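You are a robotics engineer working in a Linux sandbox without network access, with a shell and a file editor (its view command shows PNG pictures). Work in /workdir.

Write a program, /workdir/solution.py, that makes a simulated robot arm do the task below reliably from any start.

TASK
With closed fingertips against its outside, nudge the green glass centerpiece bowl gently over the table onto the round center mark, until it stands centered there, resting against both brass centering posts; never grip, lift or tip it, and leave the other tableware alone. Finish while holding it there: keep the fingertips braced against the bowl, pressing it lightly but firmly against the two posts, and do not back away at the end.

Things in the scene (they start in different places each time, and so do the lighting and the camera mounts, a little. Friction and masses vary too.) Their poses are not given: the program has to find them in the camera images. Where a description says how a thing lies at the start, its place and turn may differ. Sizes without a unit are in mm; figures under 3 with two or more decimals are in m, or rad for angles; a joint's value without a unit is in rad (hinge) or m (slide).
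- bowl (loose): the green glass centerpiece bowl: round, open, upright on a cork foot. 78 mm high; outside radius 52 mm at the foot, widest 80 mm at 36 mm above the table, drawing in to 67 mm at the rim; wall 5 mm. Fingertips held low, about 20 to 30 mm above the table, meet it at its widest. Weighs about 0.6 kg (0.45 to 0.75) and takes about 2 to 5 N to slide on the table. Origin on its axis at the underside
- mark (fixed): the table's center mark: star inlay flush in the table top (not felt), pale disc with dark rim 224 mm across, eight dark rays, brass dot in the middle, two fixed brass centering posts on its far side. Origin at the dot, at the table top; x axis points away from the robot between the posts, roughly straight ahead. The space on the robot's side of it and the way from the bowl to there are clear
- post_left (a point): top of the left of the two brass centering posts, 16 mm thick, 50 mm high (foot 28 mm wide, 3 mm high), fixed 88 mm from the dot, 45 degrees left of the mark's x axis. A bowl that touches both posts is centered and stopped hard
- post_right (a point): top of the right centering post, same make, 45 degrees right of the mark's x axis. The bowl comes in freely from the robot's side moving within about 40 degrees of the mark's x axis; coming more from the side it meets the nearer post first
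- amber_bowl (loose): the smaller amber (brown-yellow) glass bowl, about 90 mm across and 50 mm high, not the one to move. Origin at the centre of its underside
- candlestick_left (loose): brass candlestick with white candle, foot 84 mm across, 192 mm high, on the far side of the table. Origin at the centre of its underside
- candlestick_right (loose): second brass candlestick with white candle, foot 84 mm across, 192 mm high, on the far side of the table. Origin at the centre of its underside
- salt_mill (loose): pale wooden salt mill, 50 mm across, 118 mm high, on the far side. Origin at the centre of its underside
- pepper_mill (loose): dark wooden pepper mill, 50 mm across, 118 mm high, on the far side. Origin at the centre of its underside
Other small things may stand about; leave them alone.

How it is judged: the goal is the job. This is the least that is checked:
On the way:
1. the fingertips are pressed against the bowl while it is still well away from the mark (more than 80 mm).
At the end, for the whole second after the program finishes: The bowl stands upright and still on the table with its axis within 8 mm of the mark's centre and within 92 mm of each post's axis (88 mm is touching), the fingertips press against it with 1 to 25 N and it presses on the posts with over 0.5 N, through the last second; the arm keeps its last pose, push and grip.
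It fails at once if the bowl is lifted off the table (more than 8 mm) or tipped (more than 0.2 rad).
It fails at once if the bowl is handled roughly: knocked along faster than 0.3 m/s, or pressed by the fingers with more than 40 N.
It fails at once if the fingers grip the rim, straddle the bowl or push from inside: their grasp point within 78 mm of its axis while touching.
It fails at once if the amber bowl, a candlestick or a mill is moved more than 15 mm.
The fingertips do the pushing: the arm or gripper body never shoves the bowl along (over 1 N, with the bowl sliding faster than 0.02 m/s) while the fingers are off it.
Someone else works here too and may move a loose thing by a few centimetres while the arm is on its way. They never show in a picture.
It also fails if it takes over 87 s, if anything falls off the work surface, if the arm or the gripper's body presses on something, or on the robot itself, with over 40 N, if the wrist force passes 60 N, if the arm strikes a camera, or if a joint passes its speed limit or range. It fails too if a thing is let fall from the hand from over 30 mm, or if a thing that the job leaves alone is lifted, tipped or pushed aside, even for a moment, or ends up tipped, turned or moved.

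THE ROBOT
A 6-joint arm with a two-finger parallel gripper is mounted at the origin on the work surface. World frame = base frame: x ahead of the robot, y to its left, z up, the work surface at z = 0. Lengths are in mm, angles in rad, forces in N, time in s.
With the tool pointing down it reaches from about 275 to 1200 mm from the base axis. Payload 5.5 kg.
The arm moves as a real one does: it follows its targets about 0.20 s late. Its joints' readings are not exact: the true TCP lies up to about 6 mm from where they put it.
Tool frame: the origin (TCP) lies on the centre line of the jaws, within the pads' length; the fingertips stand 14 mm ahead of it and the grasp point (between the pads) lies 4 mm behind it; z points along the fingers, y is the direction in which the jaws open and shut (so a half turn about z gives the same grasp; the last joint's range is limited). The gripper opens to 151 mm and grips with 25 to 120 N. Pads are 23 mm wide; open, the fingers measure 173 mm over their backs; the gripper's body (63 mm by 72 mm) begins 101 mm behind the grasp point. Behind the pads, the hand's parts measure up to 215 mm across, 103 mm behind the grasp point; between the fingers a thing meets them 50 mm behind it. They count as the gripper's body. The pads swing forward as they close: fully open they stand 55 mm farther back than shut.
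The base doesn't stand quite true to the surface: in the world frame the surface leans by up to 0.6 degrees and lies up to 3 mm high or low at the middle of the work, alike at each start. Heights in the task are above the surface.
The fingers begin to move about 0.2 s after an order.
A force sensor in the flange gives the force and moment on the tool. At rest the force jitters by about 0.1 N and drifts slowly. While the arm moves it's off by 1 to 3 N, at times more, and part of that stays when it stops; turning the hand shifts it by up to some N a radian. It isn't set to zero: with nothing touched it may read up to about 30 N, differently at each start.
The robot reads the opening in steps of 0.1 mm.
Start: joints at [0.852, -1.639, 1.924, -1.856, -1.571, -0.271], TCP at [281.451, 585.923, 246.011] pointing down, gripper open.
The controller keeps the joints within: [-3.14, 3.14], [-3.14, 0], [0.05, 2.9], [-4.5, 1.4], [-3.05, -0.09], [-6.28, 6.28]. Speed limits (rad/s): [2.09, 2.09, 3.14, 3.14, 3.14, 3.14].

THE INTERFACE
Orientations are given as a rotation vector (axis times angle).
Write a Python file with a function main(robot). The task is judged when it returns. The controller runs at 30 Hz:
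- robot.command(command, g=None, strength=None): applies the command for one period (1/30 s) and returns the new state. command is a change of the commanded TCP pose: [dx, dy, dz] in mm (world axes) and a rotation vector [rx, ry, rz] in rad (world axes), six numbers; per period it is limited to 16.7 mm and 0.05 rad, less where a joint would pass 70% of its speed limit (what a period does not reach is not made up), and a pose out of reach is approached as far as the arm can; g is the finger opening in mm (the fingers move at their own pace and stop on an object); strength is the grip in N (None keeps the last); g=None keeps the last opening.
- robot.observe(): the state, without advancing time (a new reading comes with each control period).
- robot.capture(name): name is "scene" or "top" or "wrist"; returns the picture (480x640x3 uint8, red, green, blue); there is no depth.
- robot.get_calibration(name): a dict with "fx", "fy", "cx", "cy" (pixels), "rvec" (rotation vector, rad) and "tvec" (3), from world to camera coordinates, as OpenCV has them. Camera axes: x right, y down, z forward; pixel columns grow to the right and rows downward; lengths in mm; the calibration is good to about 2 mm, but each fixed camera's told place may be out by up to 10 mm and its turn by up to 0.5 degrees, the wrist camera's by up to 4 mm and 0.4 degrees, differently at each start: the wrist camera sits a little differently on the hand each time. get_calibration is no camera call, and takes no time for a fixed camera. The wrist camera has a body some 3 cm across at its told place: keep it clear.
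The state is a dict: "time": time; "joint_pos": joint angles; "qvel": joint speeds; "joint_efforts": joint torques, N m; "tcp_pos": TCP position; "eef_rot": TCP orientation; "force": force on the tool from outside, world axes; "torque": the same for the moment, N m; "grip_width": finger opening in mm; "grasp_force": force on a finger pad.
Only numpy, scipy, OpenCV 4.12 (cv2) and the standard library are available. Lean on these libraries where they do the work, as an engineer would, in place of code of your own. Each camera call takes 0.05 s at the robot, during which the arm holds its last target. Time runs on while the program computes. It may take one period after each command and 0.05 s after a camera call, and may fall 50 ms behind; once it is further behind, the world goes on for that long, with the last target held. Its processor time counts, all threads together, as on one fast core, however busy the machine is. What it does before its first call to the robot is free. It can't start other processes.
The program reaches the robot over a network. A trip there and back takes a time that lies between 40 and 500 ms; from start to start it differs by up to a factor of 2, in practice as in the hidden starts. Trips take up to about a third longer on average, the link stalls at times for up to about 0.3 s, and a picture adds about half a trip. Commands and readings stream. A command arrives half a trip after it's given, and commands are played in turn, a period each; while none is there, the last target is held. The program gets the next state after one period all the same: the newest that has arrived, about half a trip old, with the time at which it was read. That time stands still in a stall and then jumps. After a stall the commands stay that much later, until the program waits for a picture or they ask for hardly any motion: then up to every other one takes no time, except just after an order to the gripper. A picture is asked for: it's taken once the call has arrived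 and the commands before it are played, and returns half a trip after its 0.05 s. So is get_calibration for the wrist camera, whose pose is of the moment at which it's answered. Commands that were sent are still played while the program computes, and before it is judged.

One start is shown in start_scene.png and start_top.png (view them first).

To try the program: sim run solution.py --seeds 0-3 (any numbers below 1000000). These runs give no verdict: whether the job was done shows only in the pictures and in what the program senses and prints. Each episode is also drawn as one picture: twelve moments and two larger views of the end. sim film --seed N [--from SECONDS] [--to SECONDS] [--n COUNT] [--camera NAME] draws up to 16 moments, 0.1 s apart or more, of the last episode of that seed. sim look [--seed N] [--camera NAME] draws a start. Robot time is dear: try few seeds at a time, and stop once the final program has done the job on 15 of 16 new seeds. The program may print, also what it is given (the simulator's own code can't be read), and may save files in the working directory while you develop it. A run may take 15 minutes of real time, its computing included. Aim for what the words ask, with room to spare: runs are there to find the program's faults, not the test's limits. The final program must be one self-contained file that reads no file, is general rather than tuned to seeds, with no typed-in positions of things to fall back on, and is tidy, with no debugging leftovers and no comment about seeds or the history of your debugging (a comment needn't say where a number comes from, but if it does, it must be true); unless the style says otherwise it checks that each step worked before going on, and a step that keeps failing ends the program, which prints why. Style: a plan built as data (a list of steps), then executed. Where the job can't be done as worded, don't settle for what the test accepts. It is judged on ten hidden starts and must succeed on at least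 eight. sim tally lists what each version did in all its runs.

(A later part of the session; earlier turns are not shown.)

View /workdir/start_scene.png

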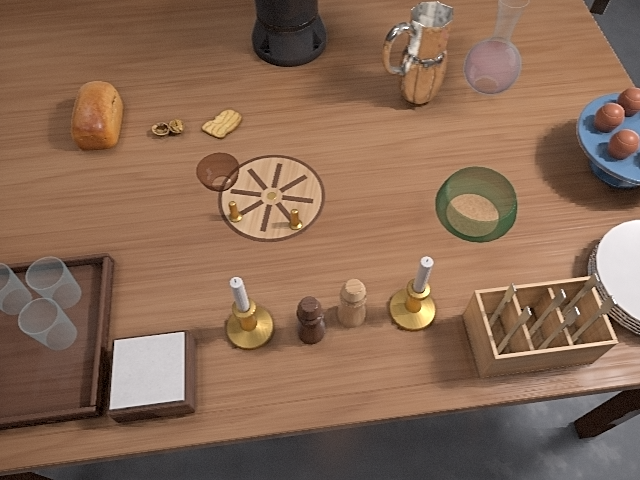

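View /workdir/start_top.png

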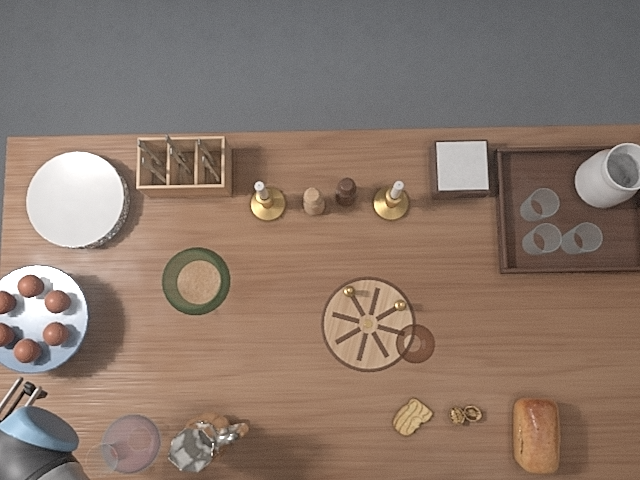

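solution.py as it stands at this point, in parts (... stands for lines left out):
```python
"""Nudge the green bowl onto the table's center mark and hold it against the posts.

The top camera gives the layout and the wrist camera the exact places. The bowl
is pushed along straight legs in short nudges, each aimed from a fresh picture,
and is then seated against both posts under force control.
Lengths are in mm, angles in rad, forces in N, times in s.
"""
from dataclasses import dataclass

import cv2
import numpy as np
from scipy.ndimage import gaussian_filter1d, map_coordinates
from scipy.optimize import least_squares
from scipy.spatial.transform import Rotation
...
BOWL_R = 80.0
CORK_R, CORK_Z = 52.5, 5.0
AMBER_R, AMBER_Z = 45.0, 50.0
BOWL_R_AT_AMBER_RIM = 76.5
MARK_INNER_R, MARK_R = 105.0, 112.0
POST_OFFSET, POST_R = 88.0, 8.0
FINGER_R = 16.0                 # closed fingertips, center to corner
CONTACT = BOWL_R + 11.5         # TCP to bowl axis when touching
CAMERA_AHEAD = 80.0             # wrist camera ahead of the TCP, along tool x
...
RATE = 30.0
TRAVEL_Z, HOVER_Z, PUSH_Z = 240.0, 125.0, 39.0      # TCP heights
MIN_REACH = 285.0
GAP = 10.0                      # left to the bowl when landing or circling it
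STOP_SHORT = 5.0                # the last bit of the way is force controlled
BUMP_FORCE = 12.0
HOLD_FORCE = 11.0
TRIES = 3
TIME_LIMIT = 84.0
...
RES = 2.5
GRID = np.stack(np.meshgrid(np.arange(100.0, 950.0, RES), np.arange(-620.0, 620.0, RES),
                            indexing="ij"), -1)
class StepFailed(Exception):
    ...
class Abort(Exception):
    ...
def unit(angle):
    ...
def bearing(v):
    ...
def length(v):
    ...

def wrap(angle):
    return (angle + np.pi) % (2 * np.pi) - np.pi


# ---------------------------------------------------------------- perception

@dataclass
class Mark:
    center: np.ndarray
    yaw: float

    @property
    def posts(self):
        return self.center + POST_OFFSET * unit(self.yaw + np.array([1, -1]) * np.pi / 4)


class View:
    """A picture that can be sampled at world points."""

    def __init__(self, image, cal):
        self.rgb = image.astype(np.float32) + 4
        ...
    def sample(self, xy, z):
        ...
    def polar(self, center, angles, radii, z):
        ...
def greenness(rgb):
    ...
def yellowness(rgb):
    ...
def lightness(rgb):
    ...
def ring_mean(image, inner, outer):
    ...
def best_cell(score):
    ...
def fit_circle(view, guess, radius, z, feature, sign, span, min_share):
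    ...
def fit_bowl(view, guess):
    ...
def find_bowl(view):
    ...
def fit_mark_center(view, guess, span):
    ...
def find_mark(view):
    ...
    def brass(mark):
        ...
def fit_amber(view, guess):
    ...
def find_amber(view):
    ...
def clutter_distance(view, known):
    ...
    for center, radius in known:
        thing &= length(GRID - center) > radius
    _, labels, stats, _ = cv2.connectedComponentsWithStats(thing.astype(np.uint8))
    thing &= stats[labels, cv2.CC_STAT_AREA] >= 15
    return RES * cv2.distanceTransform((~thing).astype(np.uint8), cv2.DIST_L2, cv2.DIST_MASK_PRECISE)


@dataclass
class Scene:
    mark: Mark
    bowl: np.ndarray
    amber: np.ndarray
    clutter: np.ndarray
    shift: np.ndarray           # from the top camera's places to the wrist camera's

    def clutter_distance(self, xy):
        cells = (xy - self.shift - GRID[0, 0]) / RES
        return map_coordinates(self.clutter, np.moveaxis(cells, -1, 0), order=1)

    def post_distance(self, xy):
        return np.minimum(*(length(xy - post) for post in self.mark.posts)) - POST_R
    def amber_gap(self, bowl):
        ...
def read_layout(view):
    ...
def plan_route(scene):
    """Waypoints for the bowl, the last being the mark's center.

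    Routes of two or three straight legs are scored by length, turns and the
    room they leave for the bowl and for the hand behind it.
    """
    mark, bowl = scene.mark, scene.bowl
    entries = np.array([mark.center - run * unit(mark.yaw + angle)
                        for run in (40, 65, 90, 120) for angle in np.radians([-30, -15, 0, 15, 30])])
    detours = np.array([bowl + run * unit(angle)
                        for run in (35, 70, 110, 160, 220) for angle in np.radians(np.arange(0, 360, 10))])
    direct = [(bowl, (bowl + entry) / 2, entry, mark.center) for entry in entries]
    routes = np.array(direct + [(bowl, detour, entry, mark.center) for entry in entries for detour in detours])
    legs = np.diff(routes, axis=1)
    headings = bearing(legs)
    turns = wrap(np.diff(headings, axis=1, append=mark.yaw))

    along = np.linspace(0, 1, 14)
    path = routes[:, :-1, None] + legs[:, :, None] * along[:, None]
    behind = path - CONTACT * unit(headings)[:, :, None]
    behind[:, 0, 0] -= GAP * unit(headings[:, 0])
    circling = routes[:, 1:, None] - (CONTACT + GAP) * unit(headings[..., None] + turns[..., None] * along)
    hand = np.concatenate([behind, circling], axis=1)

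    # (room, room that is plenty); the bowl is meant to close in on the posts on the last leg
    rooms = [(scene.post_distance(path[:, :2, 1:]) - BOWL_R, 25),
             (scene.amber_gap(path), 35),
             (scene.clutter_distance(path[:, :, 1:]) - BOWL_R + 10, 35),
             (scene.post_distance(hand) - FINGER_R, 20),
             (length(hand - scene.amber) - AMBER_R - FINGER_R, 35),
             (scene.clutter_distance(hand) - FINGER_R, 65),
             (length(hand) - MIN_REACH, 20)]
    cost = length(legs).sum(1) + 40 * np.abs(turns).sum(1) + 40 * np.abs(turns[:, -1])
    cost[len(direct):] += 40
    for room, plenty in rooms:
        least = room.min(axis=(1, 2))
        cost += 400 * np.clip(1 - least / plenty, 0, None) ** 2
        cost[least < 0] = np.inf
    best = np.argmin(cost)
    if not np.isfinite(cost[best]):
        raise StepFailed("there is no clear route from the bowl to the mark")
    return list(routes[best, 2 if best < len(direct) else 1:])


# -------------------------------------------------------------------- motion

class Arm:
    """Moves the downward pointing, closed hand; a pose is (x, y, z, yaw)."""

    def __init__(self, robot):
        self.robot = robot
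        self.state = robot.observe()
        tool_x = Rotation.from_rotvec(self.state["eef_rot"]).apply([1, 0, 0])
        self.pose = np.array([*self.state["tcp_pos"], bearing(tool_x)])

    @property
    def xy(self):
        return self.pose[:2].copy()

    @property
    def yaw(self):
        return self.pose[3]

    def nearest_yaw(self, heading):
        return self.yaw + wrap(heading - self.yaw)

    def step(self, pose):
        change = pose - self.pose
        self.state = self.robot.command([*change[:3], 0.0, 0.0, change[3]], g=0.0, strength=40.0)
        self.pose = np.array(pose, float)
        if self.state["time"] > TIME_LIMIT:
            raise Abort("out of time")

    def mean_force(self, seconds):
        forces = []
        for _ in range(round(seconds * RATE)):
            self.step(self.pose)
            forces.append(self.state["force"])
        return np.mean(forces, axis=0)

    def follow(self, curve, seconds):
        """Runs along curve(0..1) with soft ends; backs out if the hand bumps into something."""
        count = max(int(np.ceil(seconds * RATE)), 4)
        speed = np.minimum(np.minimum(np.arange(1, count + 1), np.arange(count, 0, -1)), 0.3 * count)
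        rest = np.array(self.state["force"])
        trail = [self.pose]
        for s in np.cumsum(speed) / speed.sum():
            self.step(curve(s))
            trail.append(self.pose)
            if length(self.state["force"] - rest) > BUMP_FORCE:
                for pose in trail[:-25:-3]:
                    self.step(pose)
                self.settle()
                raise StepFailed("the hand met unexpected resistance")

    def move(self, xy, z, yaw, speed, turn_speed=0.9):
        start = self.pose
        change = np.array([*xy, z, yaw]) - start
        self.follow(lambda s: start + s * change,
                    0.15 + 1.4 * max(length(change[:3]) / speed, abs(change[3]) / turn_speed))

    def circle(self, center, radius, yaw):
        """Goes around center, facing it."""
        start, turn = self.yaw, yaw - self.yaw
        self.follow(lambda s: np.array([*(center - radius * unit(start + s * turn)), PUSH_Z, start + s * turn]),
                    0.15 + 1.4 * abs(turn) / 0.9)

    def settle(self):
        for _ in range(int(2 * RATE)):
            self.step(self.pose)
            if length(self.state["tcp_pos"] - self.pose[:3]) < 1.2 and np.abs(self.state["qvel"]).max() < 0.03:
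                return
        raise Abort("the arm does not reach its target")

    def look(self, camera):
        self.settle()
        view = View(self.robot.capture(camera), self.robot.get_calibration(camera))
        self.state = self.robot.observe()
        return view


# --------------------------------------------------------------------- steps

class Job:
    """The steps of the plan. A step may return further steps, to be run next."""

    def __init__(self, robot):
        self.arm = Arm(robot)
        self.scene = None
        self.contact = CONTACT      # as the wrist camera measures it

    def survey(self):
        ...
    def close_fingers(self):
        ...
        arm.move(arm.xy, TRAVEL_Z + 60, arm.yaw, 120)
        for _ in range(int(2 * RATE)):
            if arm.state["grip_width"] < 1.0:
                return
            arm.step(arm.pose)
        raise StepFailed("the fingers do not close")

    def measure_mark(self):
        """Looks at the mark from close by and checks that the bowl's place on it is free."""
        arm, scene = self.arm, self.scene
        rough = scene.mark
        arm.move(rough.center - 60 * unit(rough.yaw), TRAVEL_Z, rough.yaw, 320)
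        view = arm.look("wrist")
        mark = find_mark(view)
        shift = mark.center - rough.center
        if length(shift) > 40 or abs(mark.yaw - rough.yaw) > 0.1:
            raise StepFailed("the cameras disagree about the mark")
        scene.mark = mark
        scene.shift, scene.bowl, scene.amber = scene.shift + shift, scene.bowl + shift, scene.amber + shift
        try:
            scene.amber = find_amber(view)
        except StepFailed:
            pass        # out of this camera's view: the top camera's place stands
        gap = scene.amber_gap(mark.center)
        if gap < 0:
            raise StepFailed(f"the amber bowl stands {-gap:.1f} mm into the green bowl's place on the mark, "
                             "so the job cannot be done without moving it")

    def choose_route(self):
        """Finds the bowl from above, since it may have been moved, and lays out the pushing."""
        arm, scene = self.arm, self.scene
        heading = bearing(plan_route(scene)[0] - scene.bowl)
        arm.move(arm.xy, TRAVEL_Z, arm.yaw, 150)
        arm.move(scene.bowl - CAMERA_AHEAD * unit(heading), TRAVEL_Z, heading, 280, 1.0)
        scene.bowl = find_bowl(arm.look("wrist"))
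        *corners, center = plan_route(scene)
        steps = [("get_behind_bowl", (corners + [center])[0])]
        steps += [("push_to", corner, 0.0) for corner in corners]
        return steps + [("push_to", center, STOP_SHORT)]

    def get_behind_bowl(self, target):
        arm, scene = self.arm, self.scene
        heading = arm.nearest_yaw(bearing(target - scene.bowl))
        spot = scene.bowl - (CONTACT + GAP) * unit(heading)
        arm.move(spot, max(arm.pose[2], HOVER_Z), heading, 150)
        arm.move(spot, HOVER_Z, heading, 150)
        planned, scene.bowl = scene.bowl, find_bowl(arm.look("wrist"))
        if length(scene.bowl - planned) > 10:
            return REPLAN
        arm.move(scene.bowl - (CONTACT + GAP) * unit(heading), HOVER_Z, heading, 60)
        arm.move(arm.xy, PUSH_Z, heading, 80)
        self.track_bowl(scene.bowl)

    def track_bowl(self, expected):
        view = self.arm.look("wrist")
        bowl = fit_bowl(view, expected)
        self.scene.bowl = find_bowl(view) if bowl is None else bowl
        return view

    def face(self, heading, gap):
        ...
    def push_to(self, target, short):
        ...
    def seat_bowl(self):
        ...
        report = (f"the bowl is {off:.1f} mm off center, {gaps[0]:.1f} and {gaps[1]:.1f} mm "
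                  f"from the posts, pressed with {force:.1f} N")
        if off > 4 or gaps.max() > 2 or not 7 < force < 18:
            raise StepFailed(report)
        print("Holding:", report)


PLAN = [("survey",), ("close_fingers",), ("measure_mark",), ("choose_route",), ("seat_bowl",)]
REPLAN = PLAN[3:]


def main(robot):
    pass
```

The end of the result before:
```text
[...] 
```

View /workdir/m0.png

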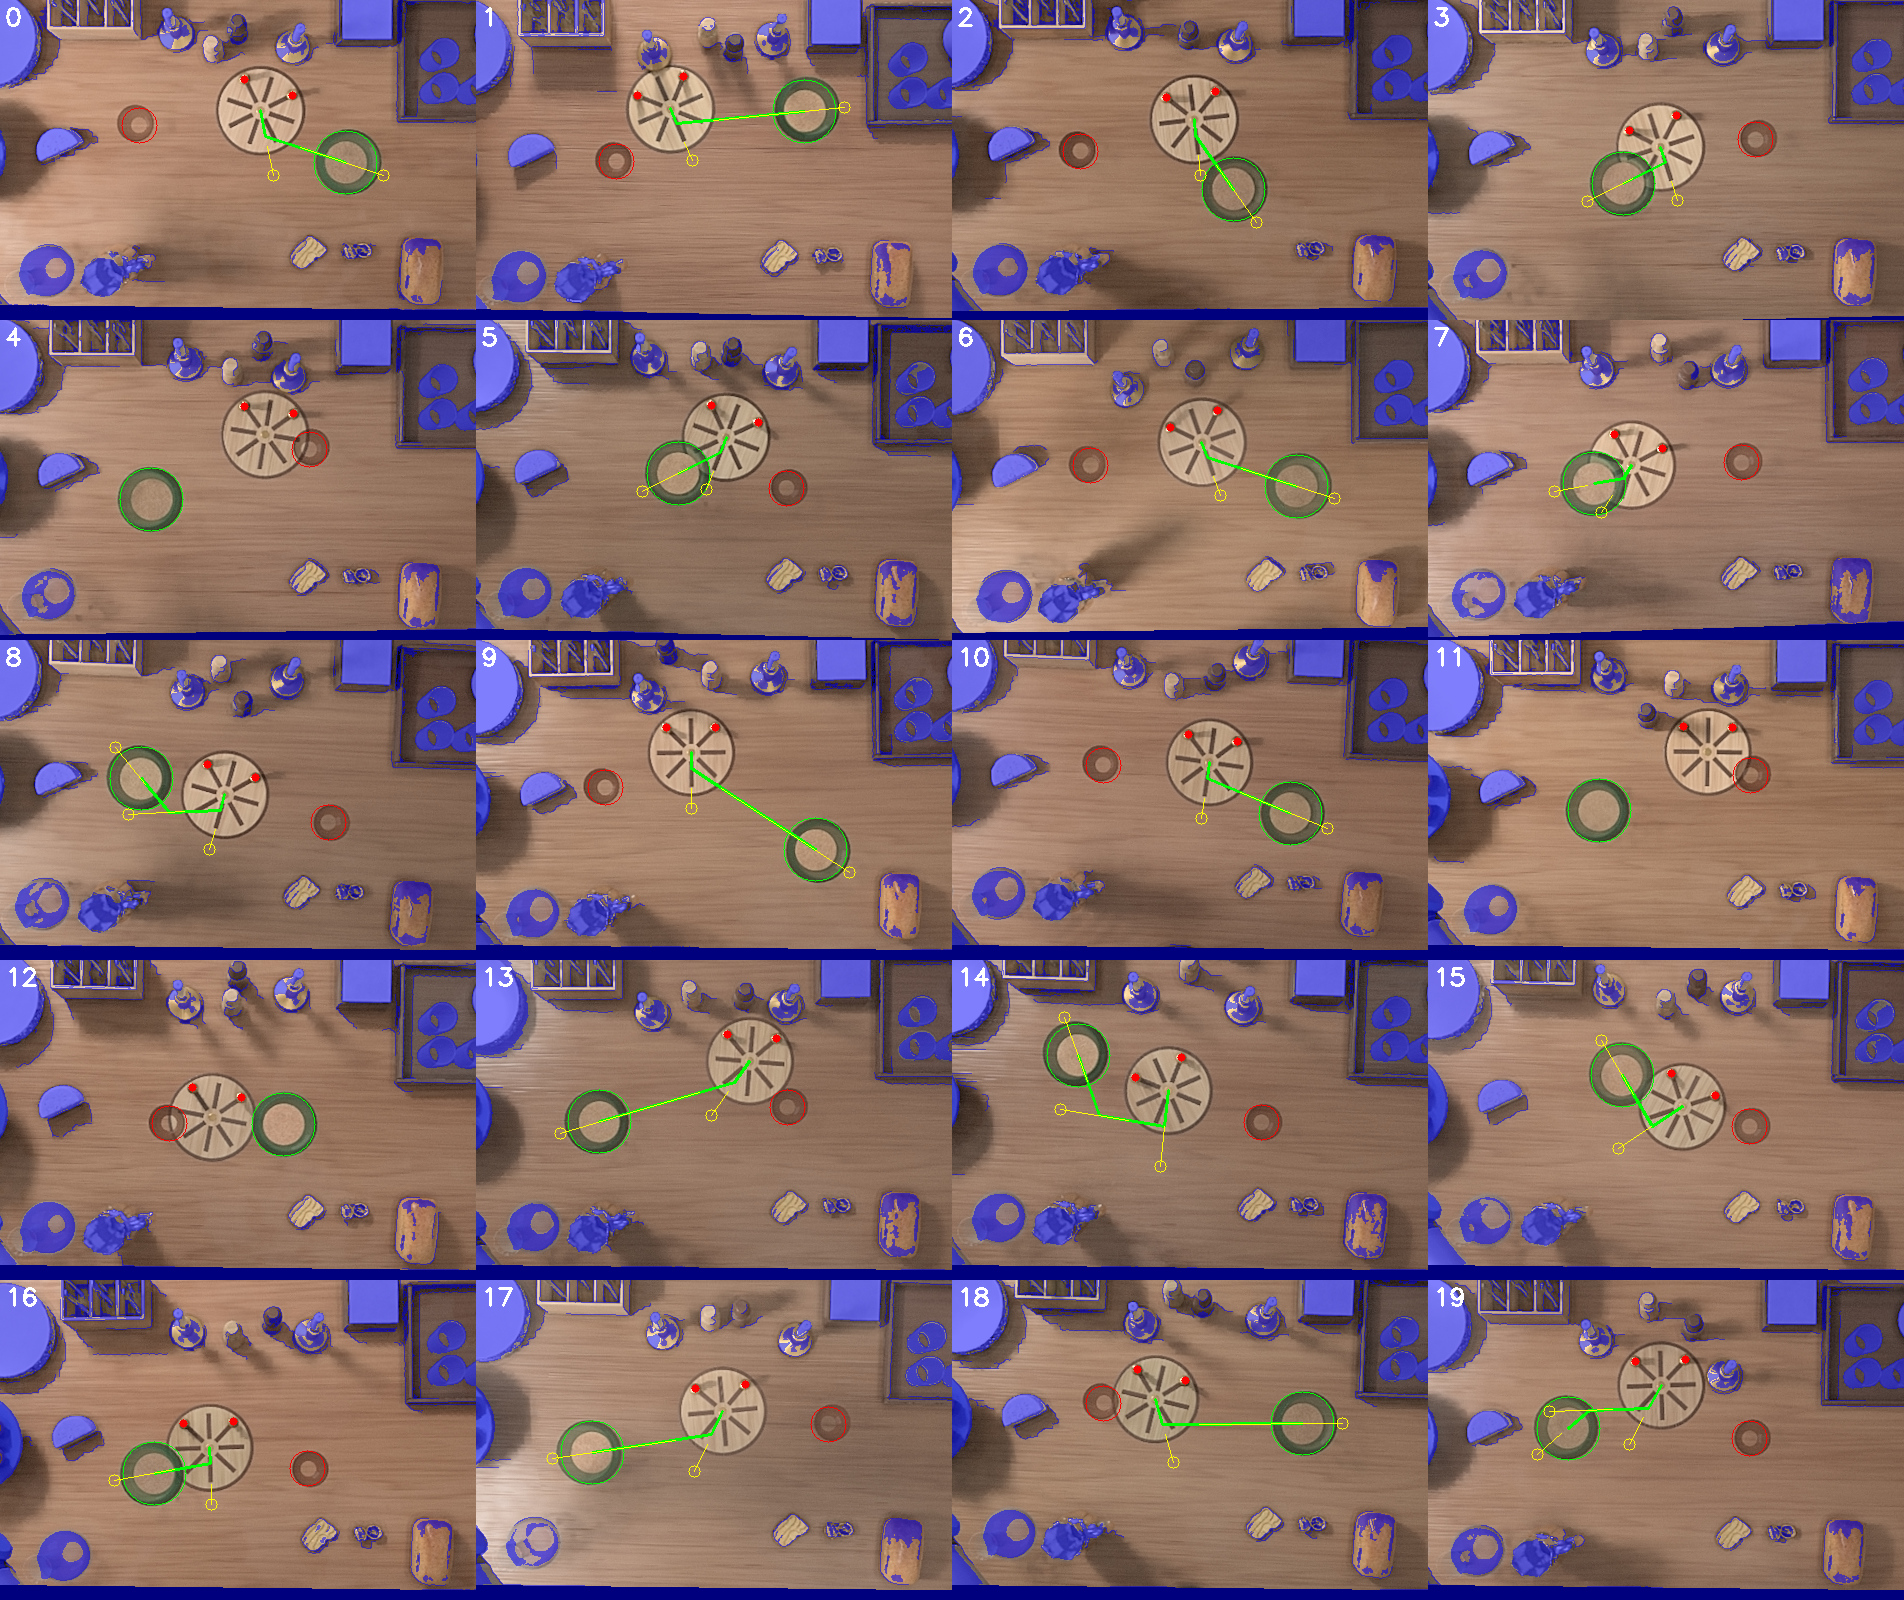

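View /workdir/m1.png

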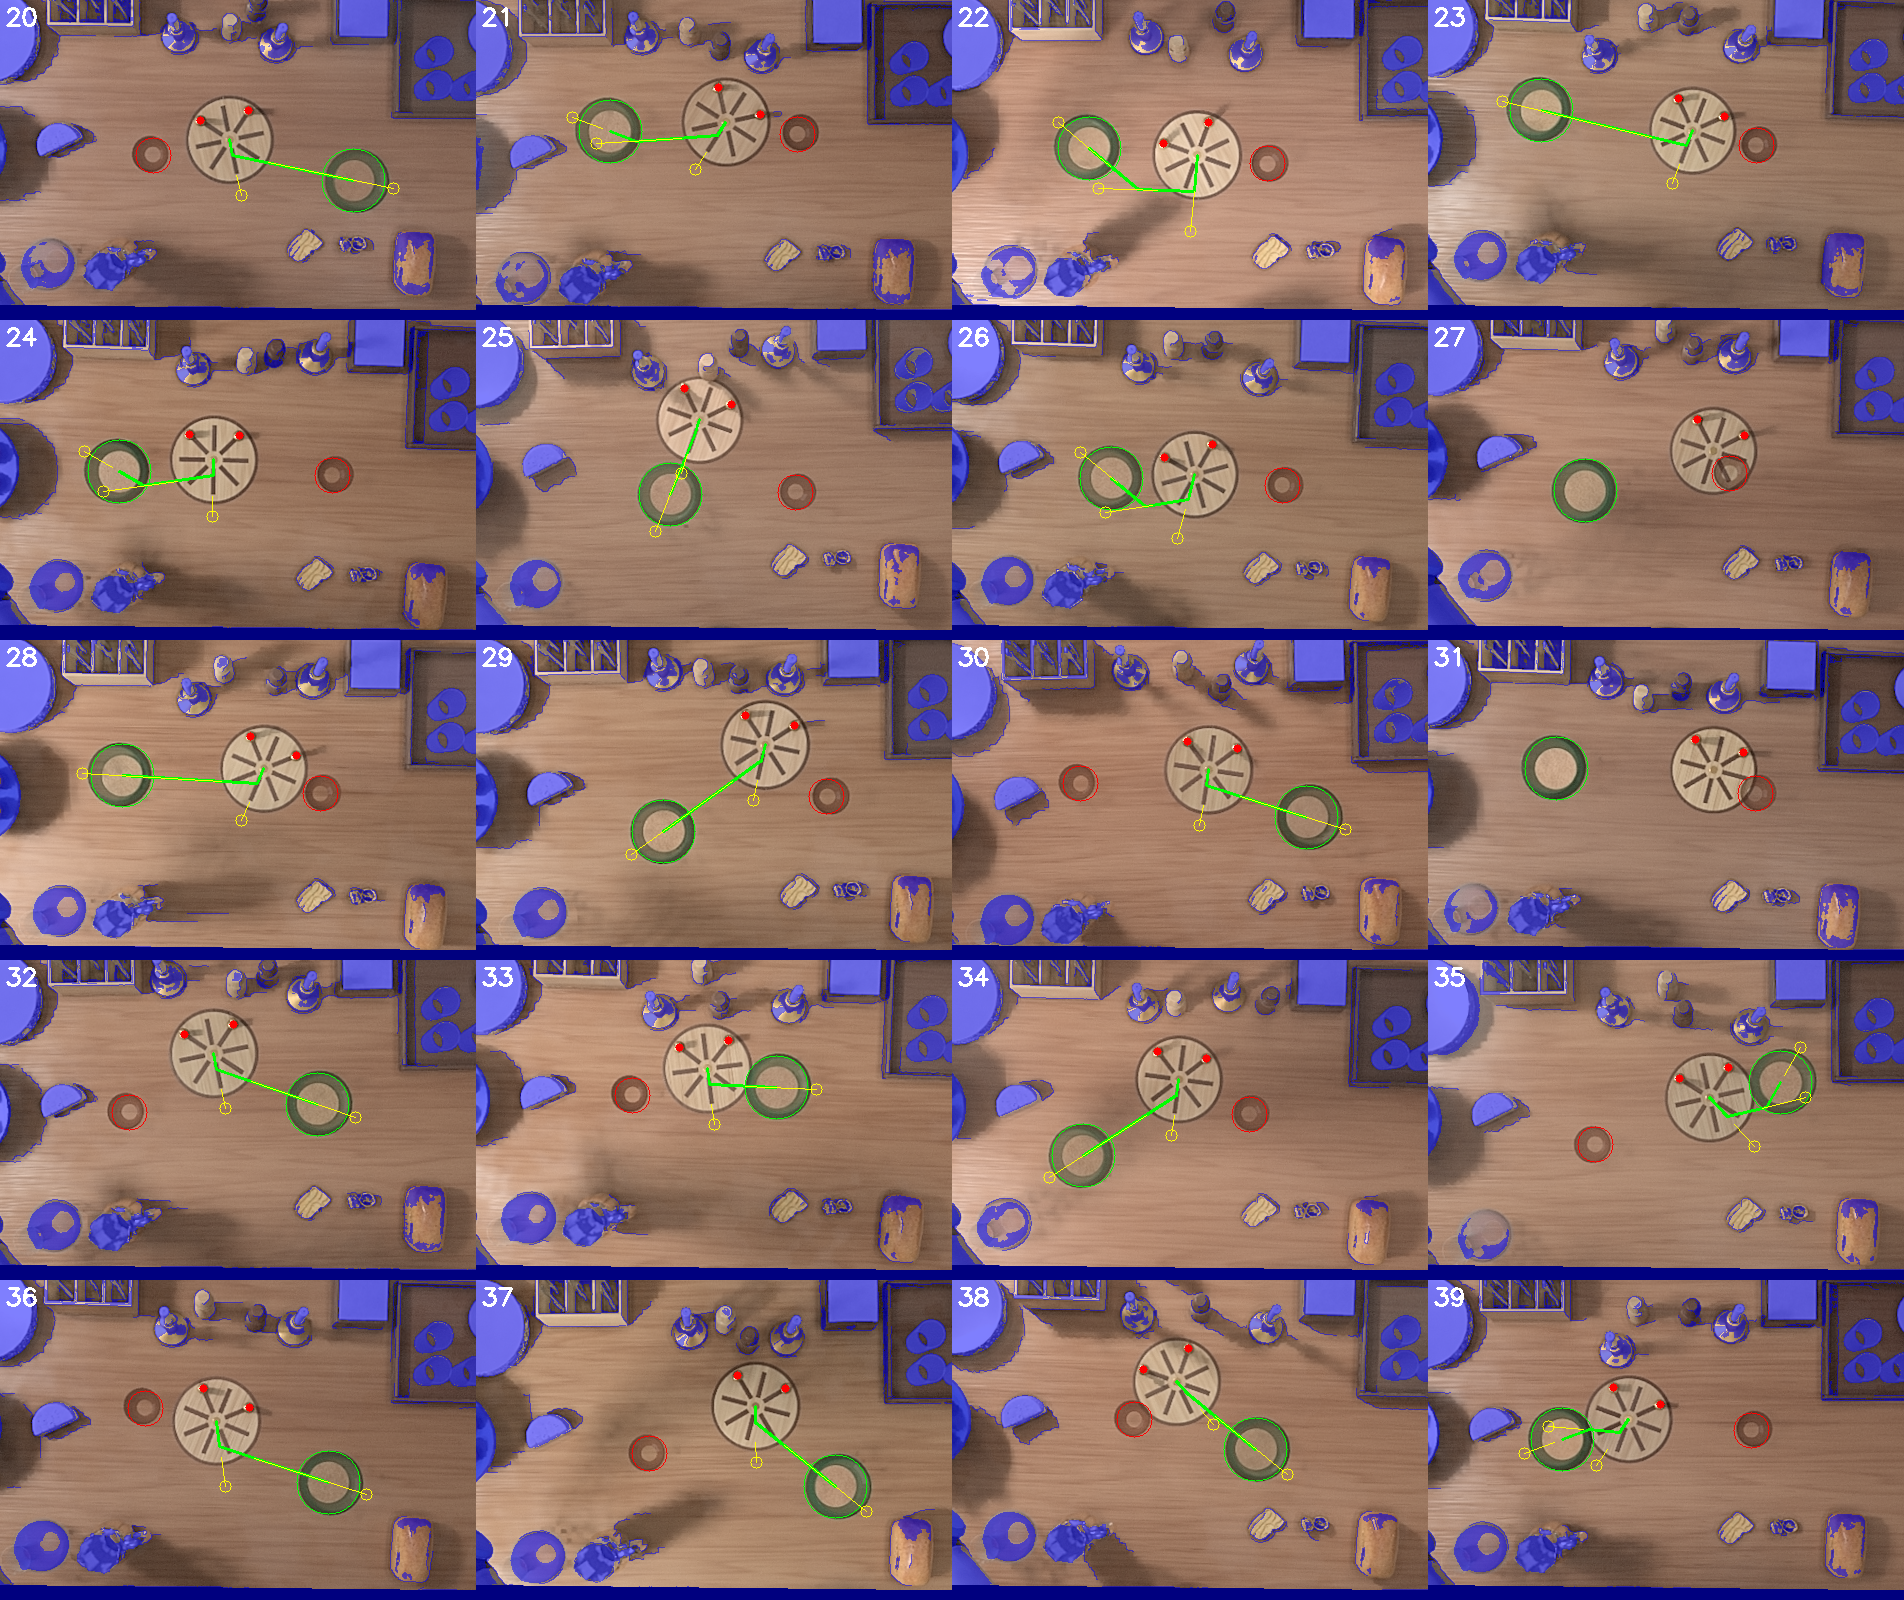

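```bash
cd /workdir; python3 - <<'E'
s=open('solution.py').read()
a=s.index('    def choose_route(self)');b=s.index('        *corners, center')
s=s[:a]+'''    def choose_route(self):
        """Finds the bowl from above, since it may have been moved, and lays out the pushing."""
        arm, scene = self.arm, self.scene
        if arm.pose[2] < HOVER_Z:
            arm.move(arm.xy - GAP / 2 * unit(arm.yaw), arm.pose[2], arm.yaw, 40)
        arm.move(arm.xy, TRAVEL_Z, arm.yaw, 150)
        heading = bearing(scene.mark.center - 70 * unit(scene.mark.yaw) - scene.bowl)
        arm.move(scene.bowl - CAMERA_AHEAD * unit(heading), TRAVEL_Z, heading, 280, 1.0)
        scene.bowl = find_bowl(arm.look("wrist"))
'''+s[b:]
a=s.index('        *corners, center');b=s.index('    def get_behind_bowl')
s=s[:a]+'''        route = plan_route(scene)
        return [Step("get_behind_bowl", (route[0],), replan=True),
                *[Step("push_to", (corner, 0.0), replan=True) for corner in route[:-1]],
                Step("push_to", (route[-1], STOP_SHORT), replan=True),
                Step("seat_bowl")]

'''+s[b:]
s=s.replace('''        arm.move(spot, max(arm.pose[2], HOVER_Z), heading, 150)
''','''        arm.move(spot, TRAVEL_Z, heading, 150)
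''').replace("            return REPLAN\n",'''            raise StepFailed("the bowl has been moved")\n''')
s=s.replace('''class Job:
''','''@dataclass
class Step:
    action: str
    args: tuple = ()
    replan: bool = False        # after a failure: choose a new route, rather than repeat the step


class Job:
''').replace('"""The steps of the plan. A step may return further steps, to be run next."""','"""The actions of the plan. Each checks its result, and may return steps to follow it."""')
s=s[:s.index('PLAN = [')]+'''PLAN = [Step("survey"), Step("close_fingers"), Step("measure_mark"), Step("choose_route")]


def main(robot):
    job = Job(robot)
    steps = list(PLAN)
    failures = Counter()
    while steps:
        step = steps.pop(0)
        try:
            steps = (getattr(job, step.action)(*step.args) or []) + steps
        except StepFailed as reason:
            failures[step.action] += 1
            if failures[step.action] == TRIES:
                print(f"Stopped, {step.action} keeps failing: {reason}")
                return
            print(f"Trying again after {step.action}: {reason}")
            steps = [Step("choose_route")] if step.replan else [step] + steps
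        except Abort as reason:
            print(f"Stopped in {step.action}: {reason}")
            return
'''
s=s.replace("from dataclasses","from collections import Counter\nfrom dataclasses")
open('solution.py','w').write(s)
E
cat > wrap.txt <<'E'

import pickle
_main=main
class _R:
    def __init__(s,r): s.r=r;s.log=[];s.pics=[];s.tag=''
    def __getattr__(s,n): return getattr(s.r,n)
    def command(s,c,**k):
        st=s.r.command(c,**k); s.log.append((s.tag,c,st)); return st
    def capture(s,n):
        im=s.r.capture(n); s.pics.append([n,im]); return im
    def get_calibration(s,n):
        k=s.r.get_calibration(n); s.pics[-1].append(k); return k
def main(robot):
    R=_R(robot); np.set_printoptions(precision=1,suppress=True); J=[]
    def w(n):
        f=getattr(Job,n)
        def g(self,*a):
            J[:]=[self]
            if n!='track_bowl': R.tag=n
            r=f(self,*a); sc=self.scene
            if n=='track_bowl': 
                if VERB: print('   t %.1f'%self.arm.state['time'],'err',sc.bowl-a[0],'rel',sc.bowl-sc.mark.center,'c %.1f'%self.contact,'amber %.1f'%sc.amber_gap(sc.bowl))
            else: print(n,'%.1f'%self.arm.state['time'],a,'bowl',sc.bowl,*(('mark',sc.mark.center,'%.0f'%np.degrees(sc.mark.yaw),'ambergap %.1f'%sc.amber_gap(sc.mark.center)) if n in('survey','measure_mark') else ()))
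            return r
        setattr(Job,n,g)
    for n in 'survey close_fingers measure_mark choose_route get_behind_bowl push_to seat_bowl track_bowl'.split(): w(n)
    _main(R)
    R.tag='after'
    for i in range(30): R.command([0]*6)
    for c in ('scene','wrist'): R.capture(c);R.get_calibration(c)
    tag='%d_%d'%tuple(J[0].scene.mark.center);print('tag',tag)
    pickle.dump((R.log,R.pics),open('d/r_%s.pkl'%tag,'wb'))
VERB=1
E
cat solution.py wrap.txt > dev.py; sim run dev.py --seeds 0; sim run dev.py --seeds 14
```

```text
seed 0: ran (9.02 s, 0.21 s of it while the program computed)
  peaks (forces smoothed over 0.04 s; joint_speed as a share of its limit): {'wrist_N': 6.22, 'joint_speed': 0.32}
  printed:
    survey 0.2 () bowl [ 492.6 -270.2] mark [622.  -57.4] -19 ambergap 184.0
    close_fingers 1.2 () bowl [ 492.6 -270.2]
    Stopped in measure_mark: the arm does not reach its target
    tag 621_-57
seed 0 drawn, picture: /workdir/pics/film_11_0.png
1 run
seed 14: ran (65.27 s, 0.78 s of it while the program computed)
  peaks (forces smoothed over 0.04 s; joint_speed as a share of its limit): {'wrist_N': 13.41, 'joint_speed': 0.38}
  printed:
    survey 0.2 () bowl [623.2 288.8] mark [542.8  58.4] 26 ambergap 127.2
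    close_fingers 1.2 () bowl [623.2 288.8]
    measure_mark 4.7 () bowl [628.8 278.6] mark [548.4  48.3] 26 ambergap 127.2
    choose_route 9.6 () bowl [630.9 286.8]
       t 15.2 err [-0.8  0.2] rel [ 82.1 238. ] c 91.5 amber 378.9
    get_behind_bowl 15.2 (array([440.3, 176.8]),) bowl [630.5 286.3]
       t 17.4 err [0.3 2.5] rel [ 55.3 224.9] c 91.5 amber 358.6
       t 19.2 err [-0.8  2.4] rel [ 27.2 211.2] c 90.0 amber 338.7
       t 21.2 err [-0.6  2.5] rel [ -0.5 197.1] c 89.4 amber 319.6
       t 22.7 err [-0.4  1.3] rel [-16.2 188.7] c 88.7 amber 308.9
       t 24.2 err [-0.5  1.2] rel [-31.9 179.9] c 88.3 amber 298.4
       t 25.8 err [-0.5  0.9] rel [-47.6 170.6] c 88.0 amber 287.9
       t 27.3 err [ 0.3 -0.4] rel [-62.4 159.7] c 87.9 amber 276.5
       t 28.8 err [-0.2  0.3] rel [-77.8 149.7] c 87.9 amber 266.3
       t 30.5 err [ 0.3 -0.4] rel [-92.6 138.7] c 87.9 amber 256.0
       t 32.1 err [-0.6  0.7] rel [-108.8  129.4] c 87.9 amber 247.9
    push_to 32.1 (array([440.3, 176.8]), 0.0) bowl [439.6 177.7]
       t 36.9 err [-2.5 -3.5] rel [-100.3   94.8] c 88.0 amber 212.6
       t 38.8 err [-1.3 -0.9] rel [-89.7  63.9] c 90.5 amber 181.0
       t 40.3 err [-1.1 -0.4] rel [-84.6  48.7] c 90.9 amber 165.6
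       t 41.8 err [-1.5 -0.3] rel [-79.5  33.9] c 90.8 amber 150.6
       t 43.4 err [-1.8  0.2] rel [-74.   19.7] c 90.5 amber 136.3
       t 45.0 err [-1.4 -0.3] rel [-67.5   4.2] c 89.5 amber 120.9
    push_to 45.0 (array([483.6,  53.1]), 0.0) bowl [481.   52.5]
       t 49.1 err [ 0.  -5.7] rel [-51.8  -2.4] c 89.1 amber 115.1
       t 51.2 err [-0.5  1.1] rel [-36.8  -0.6] c 89.5 amber 118.6
       t 53.0 err [-0.3  0.3] rel [-21.3  -0.1] c 89.1 amber 121.9
       t 54.8 err [ 0.  -0.8] rel [-5.  -0.9] c 88.7 amber 124.9
    push_to 54.8 (array([548.4,  48.3]), 5.0) bowl [543.4  47.3]
       t 61.5 err [0.  0.9] rel [0.  0.9] c 88.8 amber 128.1
    Holding: the bowl is 0.6 mm off center, -0.6 and -0.0 mm from the posts, pressed with 11.1 N
    seat_bowl 62.2 () bowl [548.4  49.2]
    tag 548_48
seed 14 drawn, picture: /workdir/pics/film_12_14.png
1 run
```

View /workdir/pics/film_12_14.png

```bash
cd /workdir; cat > l.py <<'E'
import pickle,sys,numpy as np
np.set_printoptions(precision=2,suppress=True,linewidth=200)
log,pics=pickle.load(open(f'd/r_{sys.argv[1]}.pkl','rb'))
P=np.array([281.45,585.92,246.01]);f0=None
for i,(t,c,s) in enumerate(log):
    P=P+c[:3]
    if t in sys.argv[2].split(',') and i%int(sys.argv[3])==0:
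        if f0 is None:f0=s['force'];t0=s['torque']
        print(t[:6],'%.2f'%s['time'],P,s['tcp_pos']-P,s['force']-f0,s['torque']-t0,'%.3f'%abs(s['qvel']).max(),'%.1f'%s['grip_width'])
E
python3 l.py 621_-57 measure_mark,close_fingers 6; python3 l.py 548_48 seat_bowl,after 5
```

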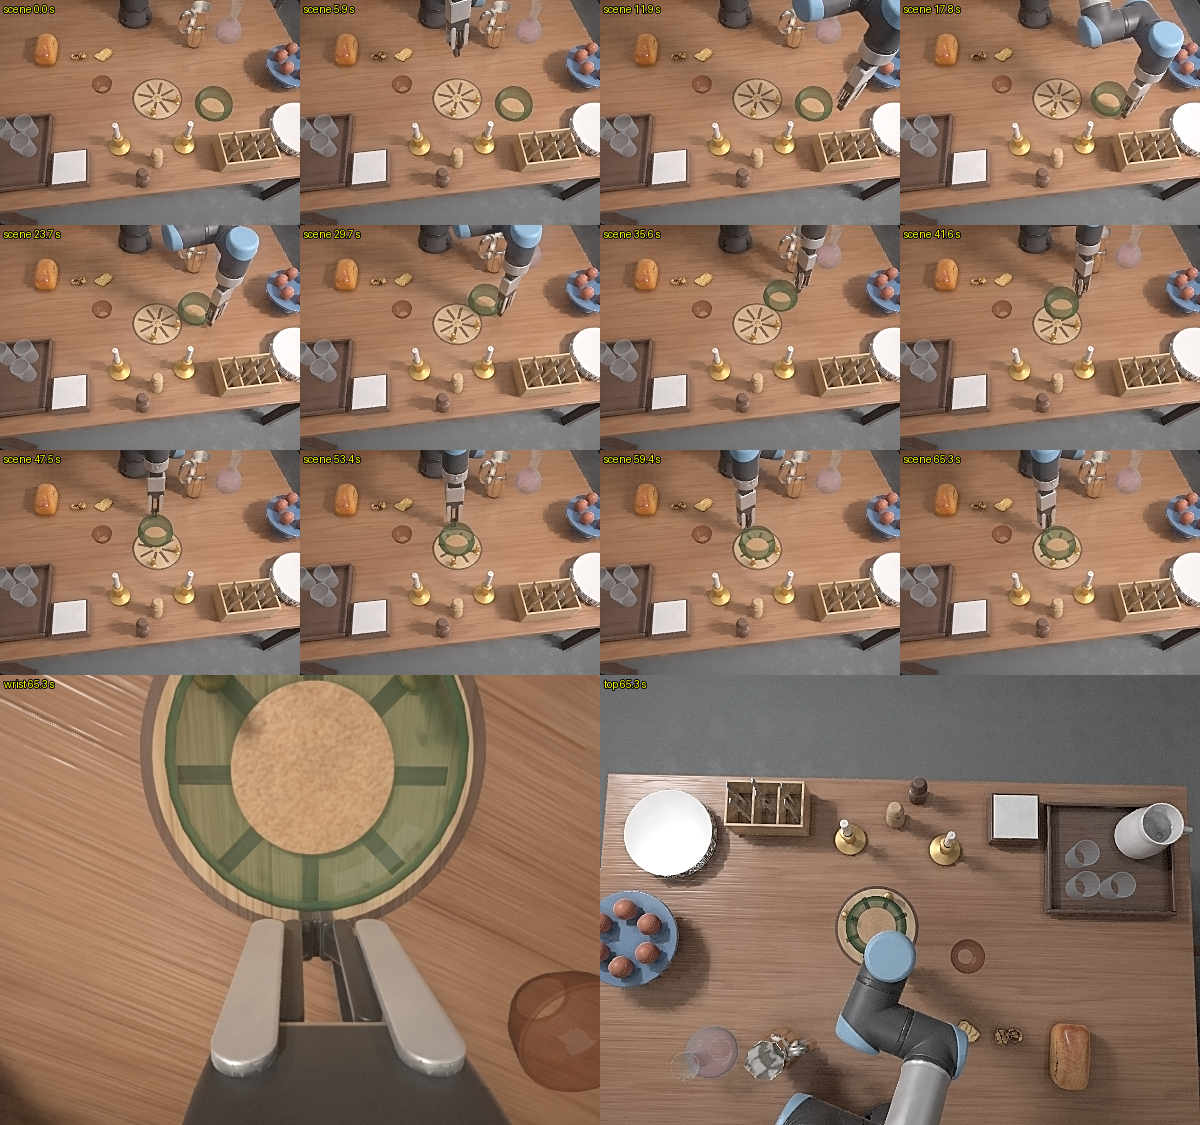

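```text
close_ 0.59 [281.45 585.92 254.87] [-0.    0.   -8.86] [0. 0. 0.] [0. 0. 0.] 0.001 105.0
close_ 0.80 [281.45 585.92 273.01] [ -0.08  -0.09 -24.12] [-0.19  0.23 -0.68] [ 0.02 -0.01  0.  ] 0.074 67.1
close_ 1.00 [281.45 585.92 291.14] [ -0.02  -0.02 -30.42] [ 0.39  0.07 -1.04] [ 0.01 -0.01  0.  ] 0.136 35.1
close_ 1.20 [281.45 585.92 300.  ] [  0.03   0.04 -22.57] [ 0.74  0.61 -0.56] [ 0.01 -0.02 -0.01] 0.163 3.2
measur 1.42 [283.66 581.05 299.53] [-2.1   5.   -5.34] [-0.1   0.31 -0.07] [0.01 0.01 0.  ] 0.093 0.0
measur 1.61 [291.18 564.5  297.94] [-9.01 20.05  1.13] [0.05 0.84 0.27] [0.07 0.03 0.01] 0.033 -0.0
measur 1.80 [304.02 536.27 295.23] [-18.05  39.83   3.73] [-0.11  0.71 -0.03] [ 0.09  0.03 -0.  ] 0.115 -0.0
measur 2.02 [322.16 496.36 291.39] [-26.1   57.72   5.53] [0.37 0.49 0.27] [ 0.08  0.04 -0.  ] 0.226 -0.0
measur 2.21 [345.54 444.93 286.45] [-35.22  78.33   7.65] [-0.37  0.33  0.29] [ 0.07  0.03 -0.01] 0.338 -0.0
measur 2.42 [370.76 389.45 281.11] [-39.34  88.14   8.68] [ 2.74 -0.15 -0.  ] [ 0.01 -0.    0.  ] 0.481 -0.0
measur 2.62 [395.98 333.96 275.78] [-40.24  90.73   8.95] [ 3.84 -1.43 -0.1 ] [-0.09 -0.05 -0.  ] 0.567 0.0
measur 2.82 [421.2  278.47 270.44] [-40.32  91.13   8.94] [ 5.47 -1.99  0.09] [-0.16 -0.04  0.02] 0.606 0.0
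measur 3.02 [446.42 222.99 265.11] [-40.31  91.28   8.95] [ 5.47 -5.22  1.34] [-0.21 -0.05  0.02] 0.625 0.0
measur 3.22 [471.64 167.5  259.78] [-40.38  91.39   8.83] [ 6.81 -5.39  0.98] [-0.25 -0.05  0.03] 0.628 0.0
measur 3.42 [496.86 112.01 254.44] [-40.41  91.52   8.81] [ 6.84 -5.96  0.6 ] [-0.31 -0.04  0.03] 0.608 0.0
measur 3.59 [520.91  59.12 249.36] [-42.42  95.96   9.2 ] [ 8.08 -6.23 -0.03] [-0.34 -0.01  0.04] 0.576 0.0
measur 3.82 [537.13  23.43 245.93] [-30.61  69.87   6.74] [10.55 -8.64  0.05] [-0.46 -0.03  0.05] 0.501 0.0
measur 4.02 [467.44 176.75 260.67] [  60.56 -131.45  -12.61] [ 10.33 -12.2    0.32] [-1.06 -0.26  0.06] 0.312 0.0
measur 4.22 [454.83 204.49 263.33] [  63.07 -136.6   -13.34] [ 10.75 -12.51   0.85] [-0.83 -0.19  0.04] 0.609 0.0
measur 4.41 [454.83 204.49 263.33] [ 40.18 -86.55  -8.17] [ 7.08 -4.16  0.41] [0.01 0.16 0.04] 0.229 -0.0
measur 4.62 [454.83 204.49 263.33] [ 34.91 -76.48  -7.29] [ 7.96 -6.86 -0.06] [-0.31  0.01  0.03] 0.026 0.0
measur 4.82 [454.83 204.49 263.33] [ 34.29 -75.39  -7.24] [ 8.28 -6.72 -0.08] [-0.34 -0.02  0.04] 0.003 -0.0
measur 5.02 [454.83 204.49 263.33] [ 34.22 -75.27  -7.24] [ 8.14 -6.85  0.12] [-0.35 -0.02  0.04] 0.002 0.0
measur 5.18 [454.83 204.49 263.33] [ 34.21 -75.26  -7.23] [ 8.47 -6.54 -0.18] [-0.35 -0.03  0.04] 0.001 -0.0
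measur 5.41 [454.83 204.49 263.33] [ 34.21 -75.25  -7.23] [ 8.22 -6.63  0.02] [-0.35 -0.03  0.04] 0.000 0.0
measur 5.61 [454.83 204.49 263.33] [ 34.21 -75.25  -7.24] [ 8.39 -6.68  0.21] [-0.35 -0.02  0.04] 0.002 0.0
measur 5.80 [454.83 204.49 263.33] [ 34.21 -75.25  -7.24] [ 8.18 -6.71 -0.18] [-0.35 -0.02  0.03] 0.001 0.0
measur 6.02 [454.83 204.49 263.33] [ 34.21 -75.25  -7.23] [ 8.18 -6.59 -0.01] [-0.35 -0.02  0.04] 0.001 0.0
seat_b 54.88 [451.76  48.48  39.  ] [ 2.75  0.21 -0.05] [0. 0. 0.] [0. 0. 0.] 0.001 0.0
seat_b 54.98 [446.4   48.11  39.  ] [ 8.05  0.54 -0.03] [ 0.81  0.1  -0.55] [-0.01 -0.25 -0.01] 0.008 0.0
seat_b 55.22 [444.62  47.09  39.  ] [ 6.44  1.35 -0.01] [ 1.07  0.04 -0.89] [-0.03 -0.42 -0.02] 0.032 0.0
seat_b 55.38 [444.92  39.57  39.  ] [3.92 8.7  0.02] [ 1.22  0.03 -0.85] [-0.04 -0.49 -0.  ] 0.047 0.0
seat_b 55.54 [446.54  27.94  39.  ] [-0.68 19.97 -0.01] [ 1.3   1.1  -0.72] [ 0.01 -0.42 -0.02] 0.080 -0.0
seat_b 55.72 [449.52  16.59  39.  ] [-4.62 27.59 -0.01] [ 1.75  0.67 -0.98] [ 0.04 -0.45 -0.03] 0.496 -0.0
seat_b 55.89 [453.16   7.16  39.  ] [-7.48 27.47 -0.01] [ 2.05  0.65 -0.97] [-0.   -0.46 -0.03] 0.787 0.0
seat_b 56.05 [454.64   4.53  39.  ] [-6.94 19.62 -0.01] [ 1.87 -0.12 -1.37] [-0.02 -0.46 -0.04] 0.836 0.0
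seat_b 56.22 [458.03   6.17  39.  ] [-7.08  7.29  0.01] [ 2.28 -0.69 -0.69] [-0.06 -0.49 -0.03] 0.707 0.0
seat_b 56.39 [461.42   7.8   39.  ] [-7.77 -1.2   0.02] [ 1.73 -0.35 -0.86] [-0.07 -0.49 -0.04] 0.263 0.0
seat_b 56.55 [461.63   7.9   39.  ] [-5.74 -2.23 -0.  ] [ 1.84 -0.49 -0.67] [-0.03 -0.48 -0.04] 0.041 0.0
seat_b 56.73 [461.63   7.9   39.  ] [-2.2  -1.    0.01] [ 1.37 -0.32 -0.43] [ 0.01 -0.52 -0.03] 0.041 0.0
seat_b 56.85 [461.63   7.9   39.  ] [-0.68 -0.32  0.01] [ 1.37 -0.31 -0.51] [ 0.01 -0.52 -0.04] 0.014 0.0
seat_b 57.04 [461.63   7.9   39.  ] [-0.1  -0.04 -0.01] [ 1.34 -0.34 -0.78] [-0.   -0.51 -0.03] 0.003 -0.0
seat_b 57.22 [461.63   7.9   39.  ] [-0.02 -0.   -0.01] [ 1.11 -0.18 -0.77] [-0.   -0.5  -0.03] 0.001 0.0
seat_b 57.38 [461.96   8.06  39.  ] [-0.33 -0.16 -0.  ] [ 1.41 -0.41 -0.72] [-0.   -0.49 -0.03] 0.001 0.0
seat_b 57.53 [462.37   8.26  39.  ] [-0.69 -0.33 -0.  ] [ 1.17 -0.37 -0.73] [-0.   -0.49 -0.03] 0.004 0.0
seat_b 57.72 [462.79   8.46  39.  ] [-0.77 -0.37 -0.  ] [ 1.44 -0.33 -0.88] [ 0.   -0.49 -0.04] 0.005 0.0
seat_b 57.88 [463.2    8.66  39.  ] [-0.81 -0.39 -0.  ] [ 1.   -0.91 -0.7 ] [-0.   -0.5  -0.03] 0.006 0.0
seat_b 58.02 [463.6    8.85  39.  ] [-0.85 -0.4  -0.  ] [ 1.13 -0.58 -0.75] [-0.   -0.5  -0.03] 0.006 -0.0
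seat_b 58.21 [464.     9.04  39.  ] [-0.9  -0.39 -0.05] [ 0.12 -0.82 -0.35] [-0.17 -0.07 -0.02] 0.006 0.0
seat_b 58.35 [464.38   9.22  39.  ] [-0.9  -0.39 -0.05] [ 0.51 -0.46 -0.2 ] [-0.16 -0.1  -0.03] 0.005 0.0
seat_b 58.55 [464.75   9.41  39.  ] [-0.8  -0.36 -0.05] [ 0.23 -1.11 -0.1 ] [-0.15 -0.1  -0.03] 0.005 0.0
seat_b 58.71 [465.13   9.59  39.  ] [-0.82 -0.36 -0.05] [ 0.53 -0.69 -0.22] [-0.15 -0.09 -0.02] 0.005 0.0
seat_b 58.88 [465.51   9.77  39.  ] [-0.82 -0.36 -0.05] [ 0.42 -0.88 -0.08] [-0.14 -0.1  -0.02] 0.005 0.0
seat_b 59.03 [465.88   9.95  39.  ] [-0.86 -0.38 -0.05] [ 0.08 -1.16 -0.28] [-0.15 -0.09 -0.02] 0.005 0.0
seat_b 59.22 [466.25  10.13  39.  ] [-0.84 -0.36 -0.07] [-0.09 -1.09  0.4 ] [-0.2   0.09 -0.02] 0.004 0.0
seat_b 59.39 [466.62  10.31  39.  ] [-0.82 -0.35 -0.07] [-0.06 -1.08  0.08] [-0.18  0.1  -0.03] 0.005 0.0
seat_b 59.52 [466.98  10.48  39.  ] [-0.9  -0.38 -0.07] [ 0.31 -0.7   0.22] [-0.18  0.11 -0.02] 0.005 0.0
seat_b 59.72 [467.34  10.66  39.  ] [-0.83 -0.36 -0.07] [ 0.18 -1.2   0.2 ] [-0.18  0.12 -0.02] 0.005 0.0
seat_b 59.88 [467.7   10.83  39.  ] [-0.82 -0.34 -0.07] [-0.09 -0.92  0.3 ] [-0.19  0.11 -0.02] 0.005 0.0
seat_b 60.02 [468.06  11.01  39.  ] [-0.89 -0.38 -0.07] [-0.58 -1.25  0.59] [-0.27  0.31 -0.02] 0.005 0.0
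seat_b 60.22 [468.38  11.16  39.  ] [-0.91 -0.4  -0.12] [-3.07 -2.27  2.23] [-0.71  1.19  0.01] 0.005 0.0
seat_b 60.38 [468.55  11.25  39.  ] [-0.89 -0.4  -0.15] [-4.81 -3.76  3.4 ] [-1.13  1.99  0.03] 0.004 0.0
seat_b 60.54 [468.6   11.26  39.  ] [-0.78 -0.36 -0.18] [-7.   -4.52  5.15] [-1.48  2.7   0.06] 0.004 0.0
seat_b 60.69 [468.63  11.27  39.  ] [-0.72 -0.34 -0.19] [-7.99 -5.05  6.17] [-1.64  3.1   0.07] 0.002 0.0
seat_b 60.88 [468.64  11.26  39.  ] [-0.69 -0.32 -0.2 ] [-8.45 -5.    6.37] [-1.71  3.29  0.08] 0.001 0.0
seat_b 61.04 [468.64  11.26  39.  ] [-0.68 -0.32 -0.21] [-8.58 -5.22  6.57] [-1.72  3.36  0.07] 0.001 0.0
seat_b 61.58 [468.64  11.26  39.  ] [-0.67 -0.33 -0.21] [-8.65 -4.98  6.96] [-1.72  3.39  0.07] 0.001 0.0
seat_b 61.73 [468.64  11.26  39.  ] [-0.67 -0.33 -0.21] [-8.48 -5.2   6.8 ] [-1.71  3.39  0.07] 0.001 0.0
seat_b 61.91 [468.64  11.26  39.  ] [-0.67 -0.33 -0.21] [-8.8  -4.9   6.99] [-1.73  3.4   0.07] 0.001 0.0
seat_b 62.05 [468.64  11.26  39.  ] [-0.67 -0.33 -0.21] [-8.73 -5.24  6.63] [-1.73  3.39  0.08] 0.001 0.0
after 62.24 [468.64  11.26  39.  ] [-0.67 -0.33 -0.21] [-8.68 -5.05  6.57] [-1.73  3.4   0.07] 0.001 0.0
after 62.41 [468.64  11.26  39.  ] [-0.67 -0.33 -0.21] [-8.86 -5.29  6.87] [-1.73  3.39  0.08] 0.001 0.0
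after 62.58 [468.64  11.26  39.  ] [-0.67 -0.33 -0.21] [-9.02 -5.3   6.75] [-1.73  3.4   0.07] 0.001 0.0
after 62.74 [468.64  11.26  39.  ] [-0.67 -0.33 -0.21] [-8.95 -5.12  6.97] [-1.72  3.4   0.08] 0.001 0.0
after 62.91 [468.64  11.26  39.  ] [-0.67 -0.33 -0.21] [-8.86 -5.2   6.78] [-1.72  3.4   0.08] 0.001 0.0
after 63.08 [468.64  11.26  39.  ] [-0.67 -0.33 -0.21] [-8.72 -5.3   6.45] [-1.72  3.4   0.08] 0.001 0.0
```

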